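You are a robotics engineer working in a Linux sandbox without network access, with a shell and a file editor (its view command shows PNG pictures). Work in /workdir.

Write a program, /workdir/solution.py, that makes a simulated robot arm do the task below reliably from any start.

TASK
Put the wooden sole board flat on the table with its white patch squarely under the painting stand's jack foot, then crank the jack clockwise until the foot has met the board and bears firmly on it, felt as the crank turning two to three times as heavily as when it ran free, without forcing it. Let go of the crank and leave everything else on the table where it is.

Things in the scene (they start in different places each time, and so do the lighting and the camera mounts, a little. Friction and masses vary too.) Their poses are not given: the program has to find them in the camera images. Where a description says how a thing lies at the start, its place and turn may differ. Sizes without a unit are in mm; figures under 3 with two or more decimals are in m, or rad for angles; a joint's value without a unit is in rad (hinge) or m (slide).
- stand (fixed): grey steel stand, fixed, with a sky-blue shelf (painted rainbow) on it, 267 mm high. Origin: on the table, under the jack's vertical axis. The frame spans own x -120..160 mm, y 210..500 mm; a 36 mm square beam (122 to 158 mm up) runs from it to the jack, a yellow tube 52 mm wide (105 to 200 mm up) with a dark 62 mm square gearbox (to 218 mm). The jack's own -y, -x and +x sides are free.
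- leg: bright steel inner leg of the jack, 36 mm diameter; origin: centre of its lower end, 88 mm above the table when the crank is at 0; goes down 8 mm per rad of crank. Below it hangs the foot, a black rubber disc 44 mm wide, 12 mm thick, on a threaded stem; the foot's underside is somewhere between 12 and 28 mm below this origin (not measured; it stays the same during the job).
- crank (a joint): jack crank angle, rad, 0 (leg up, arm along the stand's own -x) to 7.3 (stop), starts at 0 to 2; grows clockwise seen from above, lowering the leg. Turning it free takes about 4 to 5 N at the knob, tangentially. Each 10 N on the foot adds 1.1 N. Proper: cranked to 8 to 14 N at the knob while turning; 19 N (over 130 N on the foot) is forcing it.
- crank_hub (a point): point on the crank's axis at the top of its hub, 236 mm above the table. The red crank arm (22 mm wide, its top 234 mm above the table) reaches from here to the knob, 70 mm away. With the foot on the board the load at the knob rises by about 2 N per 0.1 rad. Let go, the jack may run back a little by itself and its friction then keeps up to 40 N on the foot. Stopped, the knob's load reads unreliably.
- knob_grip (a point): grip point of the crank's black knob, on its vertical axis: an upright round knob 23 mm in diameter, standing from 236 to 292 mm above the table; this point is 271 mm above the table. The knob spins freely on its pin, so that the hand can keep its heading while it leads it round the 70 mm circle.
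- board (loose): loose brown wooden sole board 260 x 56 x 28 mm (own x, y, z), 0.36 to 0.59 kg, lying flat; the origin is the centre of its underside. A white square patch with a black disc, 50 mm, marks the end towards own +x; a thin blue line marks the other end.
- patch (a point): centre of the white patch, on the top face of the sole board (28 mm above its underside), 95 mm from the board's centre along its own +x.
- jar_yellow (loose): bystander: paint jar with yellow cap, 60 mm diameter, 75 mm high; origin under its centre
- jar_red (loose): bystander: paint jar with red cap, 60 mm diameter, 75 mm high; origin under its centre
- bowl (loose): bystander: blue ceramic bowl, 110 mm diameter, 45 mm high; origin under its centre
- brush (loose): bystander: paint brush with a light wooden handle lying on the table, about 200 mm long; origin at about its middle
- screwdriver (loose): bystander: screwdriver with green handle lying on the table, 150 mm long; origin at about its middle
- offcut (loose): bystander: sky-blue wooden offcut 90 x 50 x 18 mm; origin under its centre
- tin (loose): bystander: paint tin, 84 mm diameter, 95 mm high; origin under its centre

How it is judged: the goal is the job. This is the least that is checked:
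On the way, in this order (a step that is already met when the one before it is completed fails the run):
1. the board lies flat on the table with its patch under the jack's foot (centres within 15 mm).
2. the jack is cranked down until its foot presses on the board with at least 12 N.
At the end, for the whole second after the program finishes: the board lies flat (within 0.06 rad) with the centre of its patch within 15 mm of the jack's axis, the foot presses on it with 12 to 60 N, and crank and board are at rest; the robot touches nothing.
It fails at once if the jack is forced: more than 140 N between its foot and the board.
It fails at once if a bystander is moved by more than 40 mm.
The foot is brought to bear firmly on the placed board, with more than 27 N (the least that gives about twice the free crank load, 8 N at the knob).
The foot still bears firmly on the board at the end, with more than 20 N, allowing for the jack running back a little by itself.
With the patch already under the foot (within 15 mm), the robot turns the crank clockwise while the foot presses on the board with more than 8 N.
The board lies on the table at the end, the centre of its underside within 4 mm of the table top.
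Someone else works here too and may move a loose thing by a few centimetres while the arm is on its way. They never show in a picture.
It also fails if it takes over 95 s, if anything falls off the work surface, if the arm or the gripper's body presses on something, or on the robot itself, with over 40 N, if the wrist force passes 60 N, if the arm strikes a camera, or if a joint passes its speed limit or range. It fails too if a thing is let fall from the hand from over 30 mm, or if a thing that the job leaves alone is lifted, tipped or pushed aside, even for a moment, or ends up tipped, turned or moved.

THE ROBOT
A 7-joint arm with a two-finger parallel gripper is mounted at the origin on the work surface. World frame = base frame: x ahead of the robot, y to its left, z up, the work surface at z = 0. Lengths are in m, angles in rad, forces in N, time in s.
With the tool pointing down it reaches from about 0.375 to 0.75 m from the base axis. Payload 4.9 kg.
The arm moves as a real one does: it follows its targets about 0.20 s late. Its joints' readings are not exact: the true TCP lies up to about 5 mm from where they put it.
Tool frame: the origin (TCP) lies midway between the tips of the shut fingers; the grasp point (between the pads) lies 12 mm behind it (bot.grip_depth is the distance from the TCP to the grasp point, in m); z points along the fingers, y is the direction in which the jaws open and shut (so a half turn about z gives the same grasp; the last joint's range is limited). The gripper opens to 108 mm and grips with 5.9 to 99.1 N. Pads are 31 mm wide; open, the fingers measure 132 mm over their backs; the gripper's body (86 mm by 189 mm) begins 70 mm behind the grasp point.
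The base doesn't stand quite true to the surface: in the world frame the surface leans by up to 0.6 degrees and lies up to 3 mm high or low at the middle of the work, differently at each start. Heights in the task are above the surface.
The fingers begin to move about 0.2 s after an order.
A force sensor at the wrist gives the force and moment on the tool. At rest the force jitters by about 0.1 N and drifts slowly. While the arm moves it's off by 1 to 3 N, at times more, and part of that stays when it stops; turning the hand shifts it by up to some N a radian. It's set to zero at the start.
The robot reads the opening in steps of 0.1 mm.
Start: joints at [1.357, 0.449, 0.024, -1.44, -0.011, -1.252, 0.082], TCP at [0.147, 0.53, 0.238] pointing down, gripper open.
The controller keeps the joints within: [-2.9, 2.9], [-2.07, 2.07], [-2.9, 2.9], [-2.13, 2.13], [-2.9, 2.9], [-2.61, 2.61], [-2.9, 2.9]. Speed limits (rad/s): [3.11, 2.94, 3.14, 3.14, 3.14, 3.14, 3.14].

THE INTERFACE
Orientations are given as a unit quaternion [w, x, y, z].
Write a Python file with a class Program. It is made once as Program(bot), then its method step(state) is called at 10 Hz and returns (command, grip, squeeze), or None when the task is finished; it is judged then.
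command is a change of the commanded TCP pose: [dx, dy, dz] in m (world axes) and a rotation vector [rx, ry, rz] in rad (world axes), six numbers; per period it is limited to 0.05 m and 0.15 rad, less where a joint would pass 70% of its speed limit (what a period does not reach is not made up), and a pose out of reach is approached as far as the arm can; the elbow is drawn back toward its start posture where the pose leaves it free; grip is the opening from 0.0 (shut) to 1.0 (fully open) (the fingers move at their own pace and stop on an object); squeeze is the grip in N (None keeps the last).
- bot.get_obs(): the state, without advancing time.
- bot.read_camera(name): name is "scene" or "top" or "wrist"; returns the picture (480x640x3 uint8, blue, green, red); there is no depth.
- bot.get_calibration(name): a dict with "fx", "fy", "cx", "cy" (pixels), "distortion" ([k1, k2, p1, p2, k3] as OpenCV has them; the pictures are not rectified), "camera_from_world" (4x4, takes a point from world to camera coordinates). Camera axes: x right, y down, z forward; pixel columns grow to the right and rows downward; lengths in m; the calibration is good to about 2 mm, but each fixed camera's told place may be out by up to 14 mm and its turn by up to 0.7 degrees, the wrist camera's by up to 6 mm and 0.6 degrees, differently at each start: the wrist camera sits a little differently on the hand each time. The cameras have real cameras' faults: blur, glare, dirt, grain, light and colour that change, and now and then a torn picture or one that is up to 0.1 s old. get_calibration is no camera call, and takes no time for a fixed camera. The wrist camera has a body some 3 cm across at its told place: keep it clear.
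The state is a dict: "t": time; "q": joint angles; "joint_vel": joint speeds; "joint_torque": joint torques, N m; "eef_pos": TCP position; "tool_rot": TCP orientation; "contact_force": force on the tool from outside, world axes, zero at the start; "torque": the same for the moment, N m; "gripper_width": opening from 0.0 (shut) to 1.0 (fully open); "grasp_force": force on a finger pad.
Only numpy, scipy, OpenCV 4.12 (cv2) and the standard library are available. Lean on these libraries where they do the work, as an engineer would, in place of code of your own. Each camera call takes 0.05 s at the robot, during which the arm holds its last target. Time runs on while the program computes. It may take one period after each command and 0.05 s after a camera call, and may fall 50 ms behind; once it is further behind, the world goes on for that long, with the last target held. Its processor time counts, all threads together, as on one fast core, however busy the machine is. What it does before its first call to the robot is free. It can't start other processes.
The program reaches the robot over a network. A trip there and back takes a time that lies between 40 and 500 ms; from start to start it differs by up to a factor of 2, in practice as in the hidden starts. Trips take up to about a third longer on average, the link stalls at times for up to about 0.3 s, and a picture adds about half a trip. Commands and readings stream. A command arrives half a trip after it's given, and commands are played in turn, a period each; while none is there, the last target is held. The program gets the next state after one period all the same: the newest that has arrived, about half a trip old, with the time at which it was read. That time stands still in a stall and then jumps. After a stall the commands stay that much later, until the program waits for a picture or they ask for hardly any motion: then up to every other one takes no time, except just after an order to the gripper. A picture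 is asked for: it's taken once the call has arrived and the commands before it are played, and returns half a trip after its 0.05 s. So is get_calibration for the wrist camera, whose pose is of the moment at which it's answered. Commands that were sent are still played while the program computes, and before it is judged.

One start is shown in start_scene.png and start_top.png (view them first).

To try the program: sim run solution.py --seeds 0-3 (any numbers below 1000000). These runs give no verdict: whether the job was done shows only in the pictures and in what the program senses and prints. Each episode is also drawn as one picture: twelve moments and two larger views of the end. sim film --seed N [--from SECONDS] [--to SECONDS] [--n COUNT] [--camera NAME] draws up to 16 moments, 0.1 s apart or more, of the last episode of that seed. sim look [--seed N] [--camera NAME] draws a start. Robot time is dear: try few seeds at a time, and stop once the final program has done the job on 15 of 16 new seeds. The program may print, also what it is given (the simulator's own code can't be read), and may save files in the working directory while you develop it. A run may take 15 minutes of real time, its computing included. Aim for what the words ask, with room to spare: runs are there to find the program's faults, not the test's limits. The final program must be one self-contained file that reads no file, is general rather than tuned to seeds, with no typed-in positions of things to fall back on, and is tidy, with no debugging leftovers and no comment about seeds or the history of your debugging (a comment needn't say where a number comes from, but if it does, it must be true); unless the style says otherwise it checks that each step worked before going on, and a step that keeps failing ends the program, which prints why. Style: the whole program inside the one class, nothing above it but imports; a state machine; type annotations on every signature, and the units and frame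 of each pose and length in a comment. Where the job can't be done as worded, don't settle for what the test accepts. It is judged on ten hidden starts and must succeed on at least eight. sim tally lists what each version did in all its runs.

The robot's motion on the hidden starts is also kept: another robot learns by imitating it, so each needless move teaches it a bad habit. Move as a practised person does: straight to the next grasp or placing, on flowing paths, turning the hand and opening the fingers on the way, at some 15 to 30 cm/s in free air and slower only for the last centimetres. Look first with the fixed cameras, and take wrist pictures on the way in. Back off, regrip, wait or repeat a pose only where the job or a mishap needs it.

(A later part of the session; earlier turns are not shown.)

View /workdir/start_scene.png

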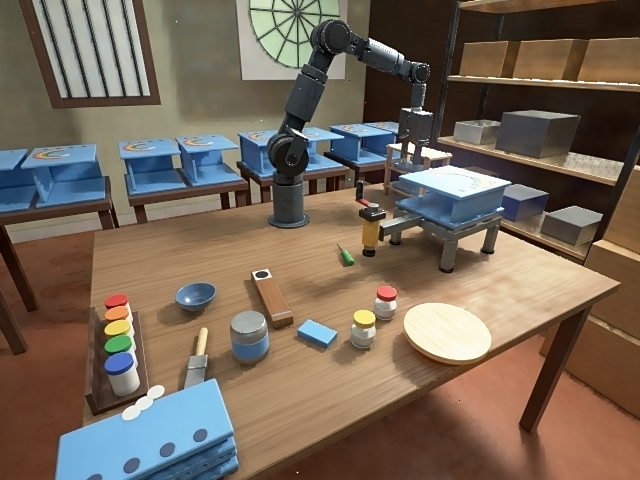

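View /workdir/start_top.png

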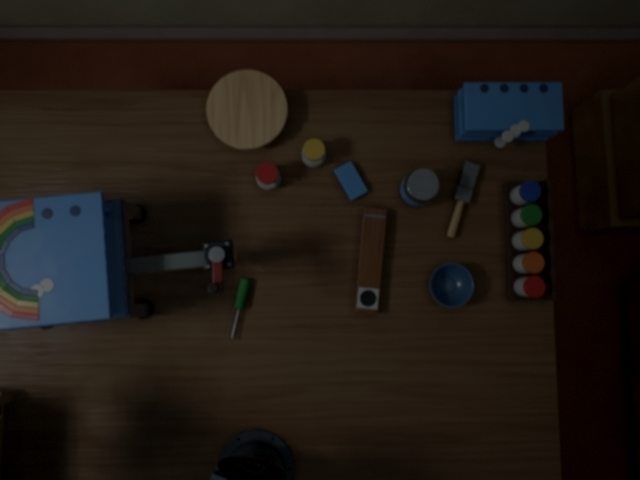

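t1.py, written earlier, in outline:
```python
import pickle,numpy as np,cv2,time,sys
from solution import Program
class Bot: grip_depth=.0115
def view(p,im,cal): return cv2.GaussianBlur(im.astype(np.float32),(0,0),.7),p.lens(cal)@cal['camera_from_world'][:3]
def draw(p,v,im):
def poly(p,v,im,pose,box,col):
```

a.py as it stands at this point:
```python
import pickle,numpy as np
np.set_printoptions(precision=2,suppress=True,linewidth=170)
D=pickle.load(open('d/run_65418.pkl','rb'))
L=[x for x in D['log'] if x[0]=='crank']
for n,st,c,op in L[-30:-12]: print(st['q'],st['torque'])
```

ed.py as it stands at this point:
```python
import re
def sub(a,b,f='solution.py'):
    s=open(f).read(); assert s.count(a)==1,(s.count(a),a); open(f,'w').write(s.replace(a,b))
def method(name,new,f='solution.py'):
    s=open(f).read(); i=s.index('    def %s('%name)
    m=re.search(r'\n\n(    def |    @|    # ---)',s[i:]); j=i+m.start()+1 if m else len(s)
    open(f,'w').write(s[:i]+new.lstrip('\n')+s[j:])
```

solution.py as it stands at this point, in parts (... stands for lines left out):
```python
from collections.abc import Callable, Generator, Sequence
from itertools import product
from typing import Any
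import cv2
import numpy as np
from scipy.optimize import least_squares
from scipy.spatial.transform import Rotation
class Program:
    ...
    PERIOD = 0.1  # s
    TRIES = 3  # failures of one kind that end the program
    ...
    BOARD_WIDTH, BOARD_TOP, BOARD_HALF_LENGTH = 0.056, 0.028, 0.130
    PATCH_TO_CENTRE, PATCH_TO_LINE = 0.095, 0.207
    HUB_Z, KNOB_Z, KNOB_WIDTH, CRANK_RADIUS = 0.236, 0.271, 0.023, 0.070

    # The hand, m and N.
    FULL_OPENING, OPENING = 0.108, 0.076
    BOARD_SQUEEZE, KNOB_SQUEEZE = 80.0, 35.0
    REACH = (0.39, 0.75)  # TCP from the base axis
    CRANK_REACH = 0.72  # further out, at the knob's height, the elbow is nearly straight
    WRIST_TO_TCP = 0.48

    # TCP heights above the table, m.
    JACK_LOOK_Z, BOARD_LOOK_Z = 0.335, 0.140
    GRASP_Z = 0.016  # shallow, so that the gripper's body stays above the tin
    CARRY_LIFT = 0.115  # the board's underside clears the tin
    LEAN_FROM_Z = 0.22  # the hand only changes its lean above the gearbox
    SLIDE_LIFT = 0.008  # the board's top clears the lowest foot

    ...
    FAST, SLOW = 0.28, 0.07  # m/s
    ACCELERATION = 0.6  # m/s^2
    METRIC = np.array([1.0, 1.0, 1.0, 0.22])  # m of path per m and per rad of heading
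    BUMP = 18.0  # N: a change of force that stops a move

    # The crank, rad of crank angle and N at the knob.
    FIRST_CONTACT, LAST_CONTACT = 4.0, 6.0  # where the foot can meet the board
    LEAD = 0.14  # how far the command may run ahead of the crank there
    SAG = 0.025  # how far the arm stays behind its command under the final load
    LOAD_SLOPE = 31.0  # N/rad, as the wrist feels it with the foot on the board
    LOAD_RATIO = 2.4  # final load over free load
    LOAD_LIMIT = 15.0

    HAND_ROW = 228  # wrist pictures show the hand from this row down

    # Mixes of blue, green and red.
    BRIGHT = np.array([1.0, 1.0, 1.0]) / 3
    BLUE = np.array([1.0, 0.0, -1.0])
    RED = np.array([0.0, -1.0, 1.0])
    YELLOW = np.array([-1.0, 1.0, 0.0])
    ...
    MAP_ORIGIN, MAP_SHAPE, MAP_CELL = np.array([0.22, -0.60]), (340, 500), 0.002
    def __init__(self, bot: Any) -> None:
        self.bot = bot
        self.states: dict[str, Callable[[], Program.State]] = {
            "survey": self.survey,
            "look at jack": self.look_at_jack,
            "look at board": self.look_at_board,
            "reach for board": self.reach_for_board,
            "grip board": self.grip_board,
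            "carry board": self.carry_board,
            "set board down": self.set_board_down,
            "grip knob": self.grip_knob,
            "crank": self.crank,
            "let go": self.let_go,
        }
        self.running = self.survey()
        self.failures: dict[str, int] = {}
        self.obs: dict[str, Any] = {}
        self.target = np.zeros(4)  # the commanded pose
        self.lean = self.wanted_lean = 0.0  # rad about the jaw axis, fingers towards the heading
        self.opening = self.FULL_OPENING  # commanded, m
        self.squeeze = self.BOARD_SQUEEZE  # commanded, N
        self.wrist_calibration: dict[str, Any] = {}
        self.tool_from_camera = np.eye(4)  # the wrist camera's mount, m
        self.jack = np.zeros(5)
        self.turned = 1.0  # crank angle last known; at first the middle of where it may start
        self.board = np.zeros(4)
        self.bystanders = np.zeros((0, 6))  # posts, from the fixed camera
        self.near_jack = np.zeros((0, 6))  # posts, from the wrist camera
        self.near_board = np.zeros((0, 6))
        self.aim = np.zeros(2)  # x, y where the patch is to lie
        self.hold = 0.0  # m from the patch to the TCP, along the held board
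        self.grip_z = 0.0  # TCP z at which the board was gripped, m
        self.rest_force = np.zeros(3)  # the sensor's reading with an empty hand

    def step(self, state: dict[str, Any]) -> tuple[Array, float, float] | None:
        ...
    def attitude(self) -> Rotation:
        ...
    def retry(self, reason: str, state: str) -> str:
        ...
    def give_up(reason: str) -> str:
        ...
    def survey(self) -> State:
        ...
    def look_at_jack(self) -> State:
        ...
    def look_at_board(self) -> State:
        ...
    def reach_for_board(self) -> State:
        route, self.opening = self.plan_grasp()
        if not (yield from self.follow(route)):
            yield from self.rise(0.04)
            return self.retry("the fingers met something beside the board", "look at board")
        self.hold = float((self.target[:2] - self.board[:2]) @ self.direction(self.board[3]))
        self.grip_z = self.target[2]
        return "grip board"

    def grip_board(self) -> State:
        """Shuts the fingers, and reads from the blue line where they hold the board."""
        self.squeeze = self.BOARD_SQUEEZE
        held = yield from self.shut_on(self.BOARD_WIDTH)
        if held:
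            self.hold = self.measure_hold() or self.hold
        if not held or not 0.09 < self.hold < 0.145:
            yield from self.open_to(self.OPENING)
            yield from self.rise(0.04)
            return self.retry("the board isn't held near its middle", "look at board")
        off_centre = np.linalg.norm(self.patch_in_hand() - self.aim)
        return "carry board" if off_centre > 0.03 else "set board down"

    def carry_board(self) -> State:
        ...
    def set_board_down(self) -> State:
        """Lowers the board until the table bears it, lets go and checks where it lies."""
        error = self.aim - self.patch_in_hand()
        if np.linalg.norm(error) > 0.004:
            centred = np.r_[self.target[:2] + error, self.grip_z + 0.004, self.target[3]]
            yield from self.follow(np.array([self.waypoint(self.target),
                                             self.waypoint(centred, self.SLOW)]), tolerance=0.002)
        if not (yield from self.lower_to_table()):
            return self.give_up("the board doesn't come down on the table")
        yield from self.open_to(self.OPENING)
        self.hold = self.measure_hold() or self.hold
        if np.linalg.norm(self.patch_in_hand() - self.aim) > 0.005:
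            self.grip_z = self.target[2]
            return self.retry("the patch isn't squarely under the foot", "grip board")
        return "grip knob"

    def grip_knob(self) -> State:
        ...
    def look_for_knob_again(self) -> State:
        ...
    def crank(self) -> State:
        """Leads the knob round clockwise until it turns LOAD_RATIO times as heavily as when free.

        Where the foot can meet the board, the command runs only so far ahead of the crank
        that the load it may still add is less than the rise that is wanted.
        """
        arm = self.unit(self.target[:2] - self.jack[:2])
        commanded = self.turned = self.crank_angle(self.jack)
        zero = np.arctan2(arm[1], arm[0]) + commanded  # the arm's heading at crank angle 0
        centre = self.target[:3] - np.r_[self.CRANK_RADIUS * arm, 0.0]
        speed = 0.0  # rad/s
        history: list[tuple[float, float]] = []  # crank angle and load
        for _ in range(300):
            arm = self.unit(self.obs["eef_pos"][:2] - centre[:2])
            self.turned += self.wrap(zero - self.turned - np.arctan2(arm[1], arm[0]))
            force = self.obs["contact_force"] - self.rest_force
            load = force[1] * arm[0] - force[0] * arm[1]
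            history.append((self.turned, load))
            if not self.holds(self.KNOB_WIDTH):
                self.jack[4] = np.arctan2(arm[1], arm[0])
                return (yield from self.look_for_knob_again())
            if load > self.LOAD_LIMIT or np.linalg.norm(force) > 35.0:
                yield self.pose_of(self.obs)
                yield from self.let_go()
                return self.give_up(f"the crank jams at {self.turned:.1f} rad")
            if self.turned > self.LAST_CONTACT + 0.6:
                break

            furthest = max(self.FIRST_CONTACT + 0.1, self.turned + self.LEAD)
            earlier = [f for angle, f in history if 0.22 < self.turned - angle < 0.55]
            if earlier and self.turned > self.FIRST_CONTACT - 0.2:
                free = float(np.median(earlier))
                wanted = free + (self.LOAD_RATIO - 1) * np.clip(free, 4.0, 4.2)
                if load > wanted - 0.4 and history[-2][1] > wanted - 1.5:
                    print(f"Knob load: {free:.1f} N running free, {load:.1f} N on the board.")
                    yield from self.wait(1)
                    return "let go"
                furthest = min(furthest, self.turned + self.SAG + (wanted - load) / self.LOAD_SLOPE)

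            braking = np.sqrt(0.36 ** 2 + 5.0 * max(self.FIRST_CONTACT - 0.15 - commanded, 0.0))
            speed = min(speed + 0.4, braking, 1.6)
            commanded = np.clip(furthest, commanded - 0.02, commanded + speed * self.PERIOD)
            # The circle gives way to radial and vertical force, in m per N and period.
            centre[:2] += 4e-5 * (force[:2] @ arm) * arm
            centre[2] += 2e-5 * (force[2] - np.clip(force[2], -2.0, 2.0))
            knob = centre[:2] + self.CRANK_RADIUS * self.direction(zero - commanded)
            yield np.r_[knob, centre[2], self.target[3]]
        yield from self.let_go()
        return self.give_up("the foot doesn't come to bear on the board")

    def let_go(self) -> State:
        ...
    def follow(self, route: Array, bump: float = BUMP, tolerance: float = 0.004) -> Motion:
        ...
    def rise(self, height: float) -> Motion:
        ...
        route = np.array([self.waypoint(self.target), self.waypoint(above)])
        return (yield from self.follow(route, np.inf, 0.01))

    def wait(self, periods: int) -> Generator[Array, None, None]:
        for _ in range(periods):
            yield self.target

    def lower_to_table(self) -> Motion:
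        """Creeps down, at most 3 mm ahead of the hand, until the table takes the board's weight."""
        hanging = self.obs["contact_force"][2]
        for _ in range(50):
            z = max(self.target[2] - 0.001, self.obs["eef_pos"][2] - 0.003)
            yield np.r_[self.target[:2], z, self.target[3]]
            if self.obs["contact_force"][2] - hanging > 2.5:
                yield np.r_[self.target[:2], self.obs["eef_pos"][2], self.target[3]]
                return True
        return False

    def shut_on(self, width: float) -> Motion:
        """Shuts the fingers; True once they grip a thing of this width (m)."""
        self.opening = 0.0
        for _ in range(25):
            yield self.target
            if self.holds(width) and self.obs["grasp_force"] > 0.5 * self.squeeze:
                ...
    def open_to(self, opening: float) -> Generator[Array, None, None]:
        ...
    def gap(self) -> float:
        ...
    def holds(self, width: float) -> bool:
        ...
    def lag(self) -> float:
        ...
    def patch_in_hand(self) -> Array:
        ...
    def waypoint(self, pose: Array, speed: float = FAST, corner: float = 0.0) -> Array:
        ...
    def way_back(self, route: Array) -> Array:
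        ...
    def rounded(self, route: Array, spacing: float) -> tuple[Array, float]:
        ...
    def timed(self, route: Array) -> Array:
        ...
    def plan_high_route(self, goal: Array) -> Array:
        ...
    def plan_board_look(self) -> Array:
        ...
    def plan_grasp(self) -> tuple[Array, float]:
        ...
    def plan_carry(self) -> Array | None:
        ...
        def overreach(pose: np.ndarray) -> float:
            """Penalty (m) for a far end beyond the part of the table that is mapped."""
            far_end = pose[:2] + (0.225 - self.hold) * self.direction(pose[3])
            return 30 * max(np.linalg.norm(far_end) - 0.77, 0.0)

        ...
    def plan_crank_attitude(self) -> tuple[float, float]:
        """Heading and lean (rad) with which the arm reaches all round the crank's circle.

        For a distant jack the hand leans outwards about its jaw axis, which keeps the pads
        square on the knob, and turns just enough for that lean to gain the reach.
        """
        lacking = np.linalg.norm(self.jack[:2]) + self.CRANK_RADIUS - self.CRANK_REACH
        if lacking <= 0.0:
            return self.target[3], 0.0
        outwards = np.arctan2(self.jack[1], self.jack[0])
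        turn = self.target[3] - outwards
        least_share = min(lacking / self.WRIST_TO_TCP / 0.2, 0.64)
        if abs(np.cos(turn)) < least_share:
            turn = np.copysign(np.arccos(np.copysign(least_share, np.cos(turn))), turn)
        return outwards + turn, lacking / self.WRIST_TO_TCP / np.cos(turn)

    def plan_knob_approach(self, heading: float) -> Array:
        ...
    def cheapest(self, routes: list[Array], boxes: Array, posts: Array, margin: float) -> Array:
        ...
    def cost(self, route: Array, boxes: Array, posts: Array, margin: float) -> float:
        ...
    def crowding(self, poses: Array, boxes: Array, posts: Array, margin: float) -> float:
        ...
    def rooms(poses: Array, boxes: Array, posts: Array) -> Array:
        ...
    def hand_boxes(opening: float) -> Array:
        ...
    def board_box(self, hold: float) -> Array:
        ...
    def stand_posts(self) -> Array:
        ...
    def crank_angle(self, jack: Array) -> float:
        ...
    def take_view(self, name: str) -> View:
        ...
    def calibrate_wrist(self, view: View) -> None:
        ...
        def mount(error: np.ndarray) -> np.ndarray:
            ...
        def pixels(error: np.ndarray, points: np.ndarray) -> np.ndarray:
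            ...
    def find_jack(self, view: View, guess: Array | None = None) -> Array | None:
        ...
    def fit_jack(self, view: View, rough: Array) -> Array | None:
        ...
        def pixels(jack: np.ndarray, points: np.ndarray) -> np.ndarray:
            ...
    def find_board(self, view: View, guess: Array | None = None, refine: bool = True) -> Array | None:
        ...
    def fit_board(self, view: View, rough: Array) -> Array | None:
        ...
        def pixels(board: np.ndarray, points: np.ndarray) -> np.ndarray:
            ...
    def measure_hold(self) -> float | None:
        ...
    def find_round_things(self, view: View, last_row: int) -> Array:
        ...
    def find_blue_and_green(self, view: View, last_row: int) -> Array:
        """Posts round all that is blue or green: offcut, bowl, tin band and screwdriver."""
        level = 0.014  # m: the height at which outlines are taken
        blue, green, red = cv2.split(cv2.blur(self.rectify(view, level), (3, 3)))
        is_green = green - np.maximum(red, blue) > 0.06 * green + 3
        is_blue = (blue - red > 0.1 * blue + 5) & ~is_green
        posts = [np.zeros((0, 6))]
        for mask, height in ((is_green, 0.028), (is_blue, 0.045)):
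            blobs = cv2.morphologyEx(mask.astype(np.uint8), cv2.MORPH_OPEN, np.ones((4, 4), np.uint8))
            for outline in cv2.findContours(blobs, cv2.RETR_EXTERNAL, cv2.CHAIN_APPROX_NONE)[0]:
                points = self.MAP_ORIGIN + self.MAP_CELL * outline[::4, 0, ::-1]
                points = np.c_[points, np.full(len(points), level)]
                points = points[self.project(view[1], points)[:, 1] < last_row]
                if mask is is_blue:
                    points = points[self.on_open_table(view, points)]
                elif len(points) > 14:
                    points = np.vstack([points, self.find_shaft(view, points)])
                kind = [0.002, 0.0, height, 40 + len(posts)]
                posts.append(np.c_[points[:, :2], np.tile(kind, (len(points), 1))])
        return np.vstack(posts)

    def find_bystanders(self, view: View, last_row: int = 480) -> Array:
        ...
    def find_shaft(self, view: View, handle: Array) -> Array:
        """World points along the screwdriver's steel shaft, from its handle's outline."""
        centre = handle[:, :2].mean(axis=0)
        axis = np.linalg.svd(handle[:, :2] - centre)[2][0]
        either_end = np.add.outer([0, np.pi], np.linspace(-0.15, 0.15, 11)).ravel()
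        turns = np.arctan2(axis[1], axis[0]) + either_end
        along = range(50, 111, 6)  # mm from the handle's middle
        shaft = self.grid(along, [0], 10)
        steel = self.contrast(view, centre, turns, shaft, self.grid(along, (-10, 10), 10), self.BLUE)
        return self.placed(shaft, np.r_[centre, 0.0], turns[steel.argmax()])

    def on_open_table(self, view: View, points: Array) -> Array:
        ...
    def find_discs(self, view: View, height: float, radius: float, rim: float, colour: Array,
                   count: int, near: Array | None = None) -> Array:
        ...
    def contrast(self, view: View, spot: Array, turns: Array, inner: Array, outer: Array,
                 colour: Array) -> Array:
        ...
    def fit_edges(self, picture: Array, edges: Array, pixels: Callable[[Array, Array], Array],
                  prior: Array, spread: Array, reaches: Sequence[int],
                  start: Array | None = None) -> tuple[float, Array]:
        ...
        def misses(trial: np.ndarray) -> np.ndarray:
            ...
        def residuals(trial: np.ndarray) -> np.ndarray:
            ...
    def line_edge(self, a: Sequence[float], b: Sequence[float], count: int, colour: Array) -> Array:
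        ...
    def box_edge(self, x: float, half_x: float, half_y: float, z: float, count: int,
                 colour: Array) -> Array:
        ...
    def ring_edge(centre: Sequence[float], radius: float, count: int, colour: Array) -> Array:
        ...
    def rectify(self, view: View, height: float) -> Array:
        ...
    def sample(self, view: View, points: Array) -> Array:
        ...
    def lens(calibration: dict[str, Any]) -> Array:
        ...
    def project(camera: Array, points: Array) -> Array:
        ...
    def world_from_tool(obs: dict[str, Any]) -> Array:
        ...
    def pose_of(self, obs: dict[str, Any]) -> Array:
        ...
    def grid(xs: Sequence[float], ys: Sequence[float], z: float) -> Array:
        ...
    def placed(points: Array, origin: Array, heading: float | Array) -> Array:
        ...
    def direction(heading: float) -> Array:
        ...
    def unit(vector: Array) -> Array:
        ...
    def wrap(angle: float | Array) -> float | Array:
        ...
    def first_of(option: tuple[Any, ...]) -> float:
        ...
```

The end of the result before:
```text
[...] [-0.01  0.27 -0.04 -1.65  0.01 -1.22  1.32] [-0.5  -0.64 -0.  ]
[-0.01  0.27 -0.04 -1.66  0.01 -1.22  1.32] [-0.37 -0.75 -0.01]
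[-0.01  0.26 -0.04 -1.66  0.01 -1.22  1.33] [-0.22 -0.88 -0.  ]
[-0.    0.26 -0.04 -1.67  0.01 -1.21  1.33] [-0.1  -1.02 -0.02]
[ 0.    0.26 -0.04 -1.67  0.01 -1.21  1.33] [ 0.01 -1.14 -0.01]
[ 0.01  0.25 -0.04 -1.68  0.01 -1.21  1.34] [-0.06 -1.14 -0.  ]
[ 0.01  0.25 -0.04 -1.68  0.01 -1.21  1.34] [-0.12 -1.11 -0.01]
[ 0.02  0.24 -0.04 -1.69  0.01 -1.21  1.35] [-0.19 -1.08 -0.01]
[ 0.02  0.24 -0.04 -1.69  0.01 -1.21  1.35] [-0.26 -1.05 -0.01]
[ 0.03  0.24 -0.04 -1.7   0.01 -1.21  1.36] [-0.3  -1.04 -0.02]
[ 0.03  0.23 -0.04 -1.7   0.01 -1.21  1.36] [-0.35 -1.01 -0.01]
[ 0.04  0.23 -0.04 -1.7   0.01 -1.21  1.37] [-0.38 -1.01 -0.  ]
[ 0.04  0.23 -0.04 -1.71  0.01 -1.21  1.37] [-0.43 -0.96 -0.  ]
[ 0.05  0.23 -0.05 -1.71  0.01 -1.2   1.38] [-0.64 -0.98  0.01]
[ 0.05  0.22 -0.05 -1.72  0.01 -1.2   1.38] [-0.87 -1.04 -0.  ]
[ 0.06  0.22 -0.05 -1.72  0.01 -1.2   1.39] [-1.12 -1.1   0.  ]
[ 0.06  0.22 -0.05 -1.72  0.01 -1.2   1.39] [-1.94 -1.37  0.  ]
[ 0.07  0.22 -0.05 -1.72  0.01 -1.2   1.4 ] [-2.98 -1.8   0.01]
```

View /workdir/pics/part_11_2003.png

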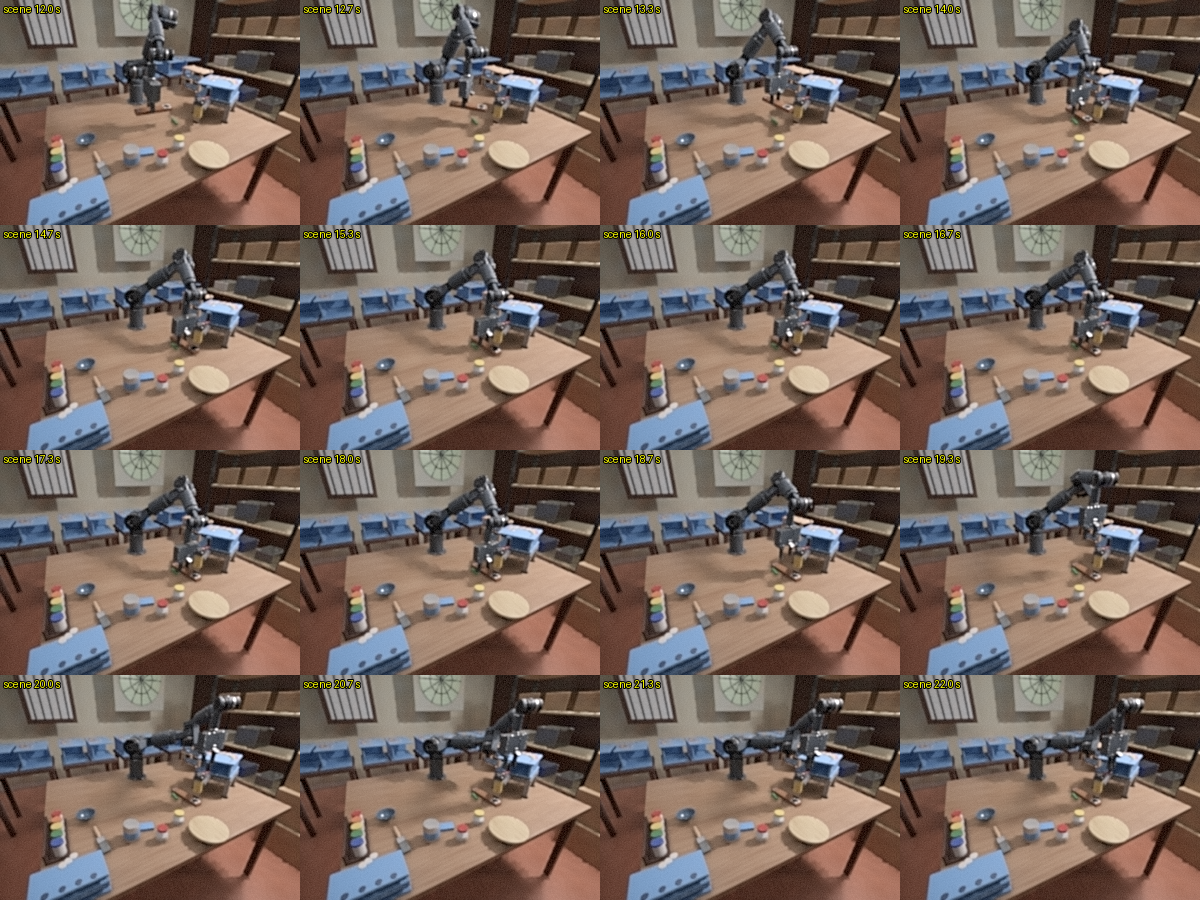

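```bash
cd /workdir; (cat solution.py; echo "CHECK=False;DUMP=0"; cat devtail.py; cat <<'E'
    def look_at_board(s):
        yield s.target
        return "end"
E
) > dev2.py; sim run dev2.py --seeds 2003 | tee l2.log; k=$(awk '/key /{print $2}' l2.log); cat > a.py <<E
from t1 import *
R=pickle.load(open('d/run_$k.pkl','rb'));p=Program(Bot());o=[]
print(R['by'][R['by'][:,2]>.02],R['nj'][R['nj'][:,2]>.02])
for n,c,im,M,ob in (R['pics'][0],R['pics'][-1]):
    im=im.copy()
    for posts,col in((R['by'],(0,255,255)),(R['nj'],(255,0,255))):
      for x,y,r,lo,hi,g in posts:
        a=np.linspace(0,6.28,16);q=p.project(M,np.c_[x+r*np.cos(a),y+r*np.sin(a),0*a+.014]);cv2.polylines(im,[q.round().astype(np.int32)],True,col,1)
    o.append(im)
cv2.imwrite('m.png',np.hstack(o))
E
python3 a.py
```

View /workdir/m.png

```text
seed 2003: ran (5.43 s, 0.26 s of it while the program computed)
  peaks (forces smoothed over 0.04 s; joint_speed as a share of its limit): {'wrist_N': 0.81, 'joint_speed': 0.17}
  printed:
    key 85847
    look at jack@0.0 | look at board@3.6 | end@3.9
    jack [ 0.6211  0.1696 -0.0049  0.434   1.5975] end angle 1.00 board [ 0.3791 -0.3924  0.     -0.0524] hold 0.0000 aim [0. 0.]
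seed 2003 drawn, picture: /workdir/pics/film_39_2003.png
1 run
[[ 0.789 -0.204  0.031  0.     0.075 10.   ]
 [ 0.727 -0.054  0.031  0.     0.075 11.   ]
 [ 0.713 -0.34   0.043  0.     0.095 12.   ]] [[ 0.786 -0.204  0.031  0.     0.075 10.   ]
 [ 0.726 -0.054  0.031  0.     0.075 11.   ]]
```

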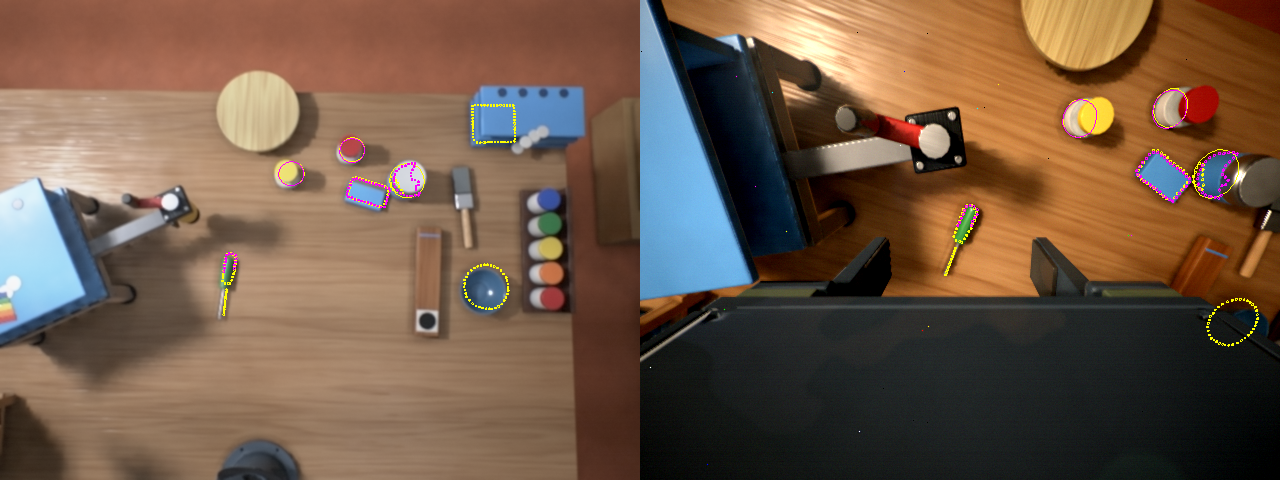

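```bash
cd /workdir; cat > a.py <<'E'
from t1 import *
R=pickle.load(open('d/run_85847.pkl','rb'));p=Program(Bot());p.jack=R['jack'];p.board=R['board'];p.bystanders=R['by']
for n,c,im,M,ob in R['pics'][-2:]:
  for row in(228,232,240):
    v=(cv2.GaussianBlur(im.astype(np.float32),(0,0),.7),M);p.near_jack=p.find_bystanders(v,row);g=p.near_jack[p.near_jack[:,4]==.028]
    p.hold=.118;p.target=np.r_[p.board[:2]+.118*p.direction(p.board[3]),.016,p.board[3]];p.grip_z=.016
    r=p.plan_carry();print(len(g),g[:,:2].min(0),g[:,:2].max(0),r[-1,:4])
g=R['by'][R['by'][:,4]==.028];print(len(g),g[:,:2].min(0),g[:,:2].max(0))
boxes=np.vstack([p.hand_boxes(.056),p.board_box(.118)]);posts=np.vstack([p.stand_posts(),p.bystanders,p.near_jack])
for t in range(-200,0,10):
    h=p.jack[3]+np.radians(t);pl=np.r_[p.jack[:2]+.118*p.direction(h),.024,h];r=p.rooms(pl[None],boxes,posts);print(t,round(p.crowding(pl[None],boxes,posts,.02),2),r.argmin(),r.min().round(3),np.linalg.norm(p.jack[:2]+.225*p.direction(h)).round(3))
E
python3 a.py
```

```text
14 [0.48  0.082] [0.526 0.11 ] [ 0.503  0.16   0.024 -3.057]
27 [0.392 0.082] [0.526 0.11 ] [ 0.503  0.16   0.024 -3.057]
32 [0.382 0.082] [0.526 0.112] [ 0.503  0.165  0.024 -3.057]
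13 [0.482 0.076] [0.526 0.106] [ 0.631  0.052  0.024 -1.486]
26 [0.474 0.064] [0.61  0.106] [ 0.503  0.16   0.024 -3.057]
31 [0.384 0.076] [0.526 0.106] [ 0.631  0.052  0.024 -1.486]
33 [0.379 0.078] [0.527 0.108]
-200 0.27 0 0.008 0.424
-190 32.47 41 -0.013 0.419
-180 97.37 41 -0.02 0.424
-170 97.37 41 -0.02 0.438
-160 97.37 41 -0.02 0.462
-150 5.08 41 -0.004 0.492
-140 0.32 0 0.008 0.527
-130 0.17 0 0.008 0.564
-120 0.17 0 0.008 0.603
-110 0.17 0 0.008 0.642
-100 9.53 11 -0.007 0.68
-90 14.86 11 -0.009 0.717
-80 12.18 11 -0.008 0.75
-70 0.17 0 0.008 0.78
-60 0.17 0 0.008 0.806
-50 0.17 0 0.008 0.828
-40 0.17 0 0.008 0.846
-30 0.17 0 0.008 0.858
-20 0.17 0 0.008 0.866
-10 0.17 0 0.008 0.869
```

```bash
cd /workdir; cat > e11.py <<'E'
from ed import *
sub("""                points = points[self.project(view[1], points)[:, 1] < last_row]
                if mask is is_blue:
                    points = points[self.on_open_table(view, points)]
                elif len(points) > 14:
""","""                in_sight = self.project(view[1], points)[:, 1] < last_row
                points = points[in_sight]
                if mask is is_blue:
                    points = points[self.on_open_table(view, points)]
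                elif in_sight.all() and len(points) > 14:
""")
sub("""        return self.placed(shaft, np.r_[centre, 0.0], turns[steel.argmax()])
""","""        if steel.max() < 0.4:
            return np.zeros((0, 3))
        return self.placed(shaft, np.r_[centre, 0.0], turns[steel.argmax()])
""")
sub("from its handle's outline.","from its handle's outline; none if hidden.")
sub("    WRIST_TO_TCP = 0.48\n","""    WRIST_TO_TCP = 0.48
    EASY_TWIST, MOST_TWIST = 2.27, 2.5  # rad of heading from outwards, short of the last joint's limit
""")
sub("""            \"\"\"Penalty (m) for a far end beyond the part of the table that is mapped.\"\"\"
            far_end = pose[:2] + (0.225 - self.hold) * self.direction(pose[3])
            return 30 * max(np.linalg.norm(far_end) - 0.77, 0.0)
""","""            \"\"\"Penalty (m) for a twisted wrist, or a far end among the things beyond the arm's reach.\"\"\"
            far_end = pose[:2] + (0.225 - self.hold) * self.direction(pose[3])
            twist = abs(pose[3] - np.arctan2(pose[1], pose[0]))
            if twist > self.MOST_TWIST:
                return 1e6
            return 30 * max(np.linalg.norm(far_end) - 0.77, 0.0) + max(twist - self.EASY_TWIST, 0.0)
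""")
sub("""        lacking = np.linalg.norm(self.jack[:2]) + self.CRANK_RADIUS - self.CRANK_REACH
        if lacking <= 0.0:
            return self.target[3], 0.0
        outwards = np.arctan2(self.jack[1], self.jack[0])
        turn = self.target[3] - outwards
""","""        outwards = np.arctan2(self.jack[1], self.jack[0])
        turn = np.clip(self.target[3] - outwards, -self.EASY_TWIST, self.EASY_TWIST)
        lacking = np.linalg.norm(self.jack[:2]) + self.CRANK_RADIUS - self.CRANK_REACH
        if lacking <= 0.0:
            return outwards + turn, 0.0
""")
sub("""    LEAD = 0.14  # how far the command may run ahead of the crank there
""","""    LEAD = 0.14  # how far the command may run ahead of the crank there
    STIFF_LEAD = 0.042  # the same from LAST_CONTACT on, where the load can rise far more steeply
""")
sub("""            furthest = max(self.FIRST_CONTACT + 0.1, self.turned + self.LEAD)
""","""            furthest = min(max(self.FIRST_CONTACT + 0.1, self.turned + self.LEAD),
                           max(self.LAST_CONTACT - 0.01, self.turned + self.STIFF_LEAD))
""")
method('lower_to_table','''
    def lower_to_table(self) -> Motion:
        """Lowers the board until the table takes its weight, at the last 2.3 mm ahead of the hand."""
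        hanging = self.obs["contact_force"][2]
        for _ in range(60):
            lowest = min(self.grip_z + 0.001, self.obs["eef_pos"][2] - 0.0023)
            yield np.r_[self.target[:2], max(self.target[2] - 0.0015, lowest), self.target[3]]
            if self.obs["contact_force"][2] - hanging > 2.5:
                yield np.r_[self.target[:2], self.obs["eef_pos"][2], self.target[3]]
                return True
        return False
''')
E
python3 e11.py; cat > a.py <<'E'
import pickle,glob,numpy as np
o=[]
for f in glob.glob('d/run_*'):
    L=pickle.load(open(f,'rb'))['log'];g=[c[2] for n,s,c,_ in L if n=='grip board'];S=[s for n,s,c,_ in L if n=='set board down']
    if S: o.append(round(1000*(min(s['eef_pos'][2] for s in S)-g[-1]),1))
print(sorted(map(float,o)))
E
python3 a.py; OMP_NUM_THREADS=1 python3 t1.py > t1.log;cat t1.log | python3 -c "
import sys,re
for l in sys.stdin:
    m=re.search(r'op (\d+).*grasp (\d+) (\d+) carry (\d+) (\d+) (\d+) knob (\d+)',l)
    if not m or int(m[1])>80 or min(map(int,m.groups()[3:]))<9: print(l,end='')"
```

View /workdir/m1.png

```text
[-2.4, -1.4, -0.7, -0.4, -0.4, -0.4, -0.2, -0.2, -0.1, 0.1, 0.2, 0.3, 0.5, 0.8, 0.9, 1.0, 1.1, 1.7, 1.7, 2.1]
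19 0.00 0.00 [0.452 0.12 ] cr 0.6 hold 108 op 76 turn 15 room look 30 grasp 30 7 carry 6 24 5 knob 6 r 0.57 0.66 T 39 cpu 0.11 0.01 0.08
31 0.00 0.00 [0.54 0.04] cr 1.3 hold 118 op 76 turn -65 room look 30 grasp 30 12 carry 28 27 8 knob 16 r 0.58 0.69 T 36 cpu 0.11 0.01 0.09
48 0.00 0.00 [0.728 0.07 ] cr 1.3 hold 118 op 76 turn -130 room look 30 grasp 30 3 carry 29 28 7 knob 14 r 0.63 0.68 T 38 cpu 0.11 0.01 0.09
63 0.00 0.00 [0.534 0.092] cr 0.3 hold 118 op 76 turn -5 room look 30 grasp 30 21 carry 5 13 5 knob 22 r 0.65 0.74 T 38 cpu 0.11 0.01 0.08
78 0.00 0.00 [0.588 0.178] cr 0.6 hold 98 op 76 turn -90 room look 30 grasp 30 30 carry 8 16 22 knob 5 r 0.62 0.76 T 39 cpu 0.11 0.01 0.08
107 0.00 0.00 [0.578 0.1  ] cr 0.9 hold 118 op 76 turn -85 room look 30 grasp 30 30 carry 16 13 7 knob 22 r 0.58 0.64 T 34 cpu 0.11 0.01 0.09
```

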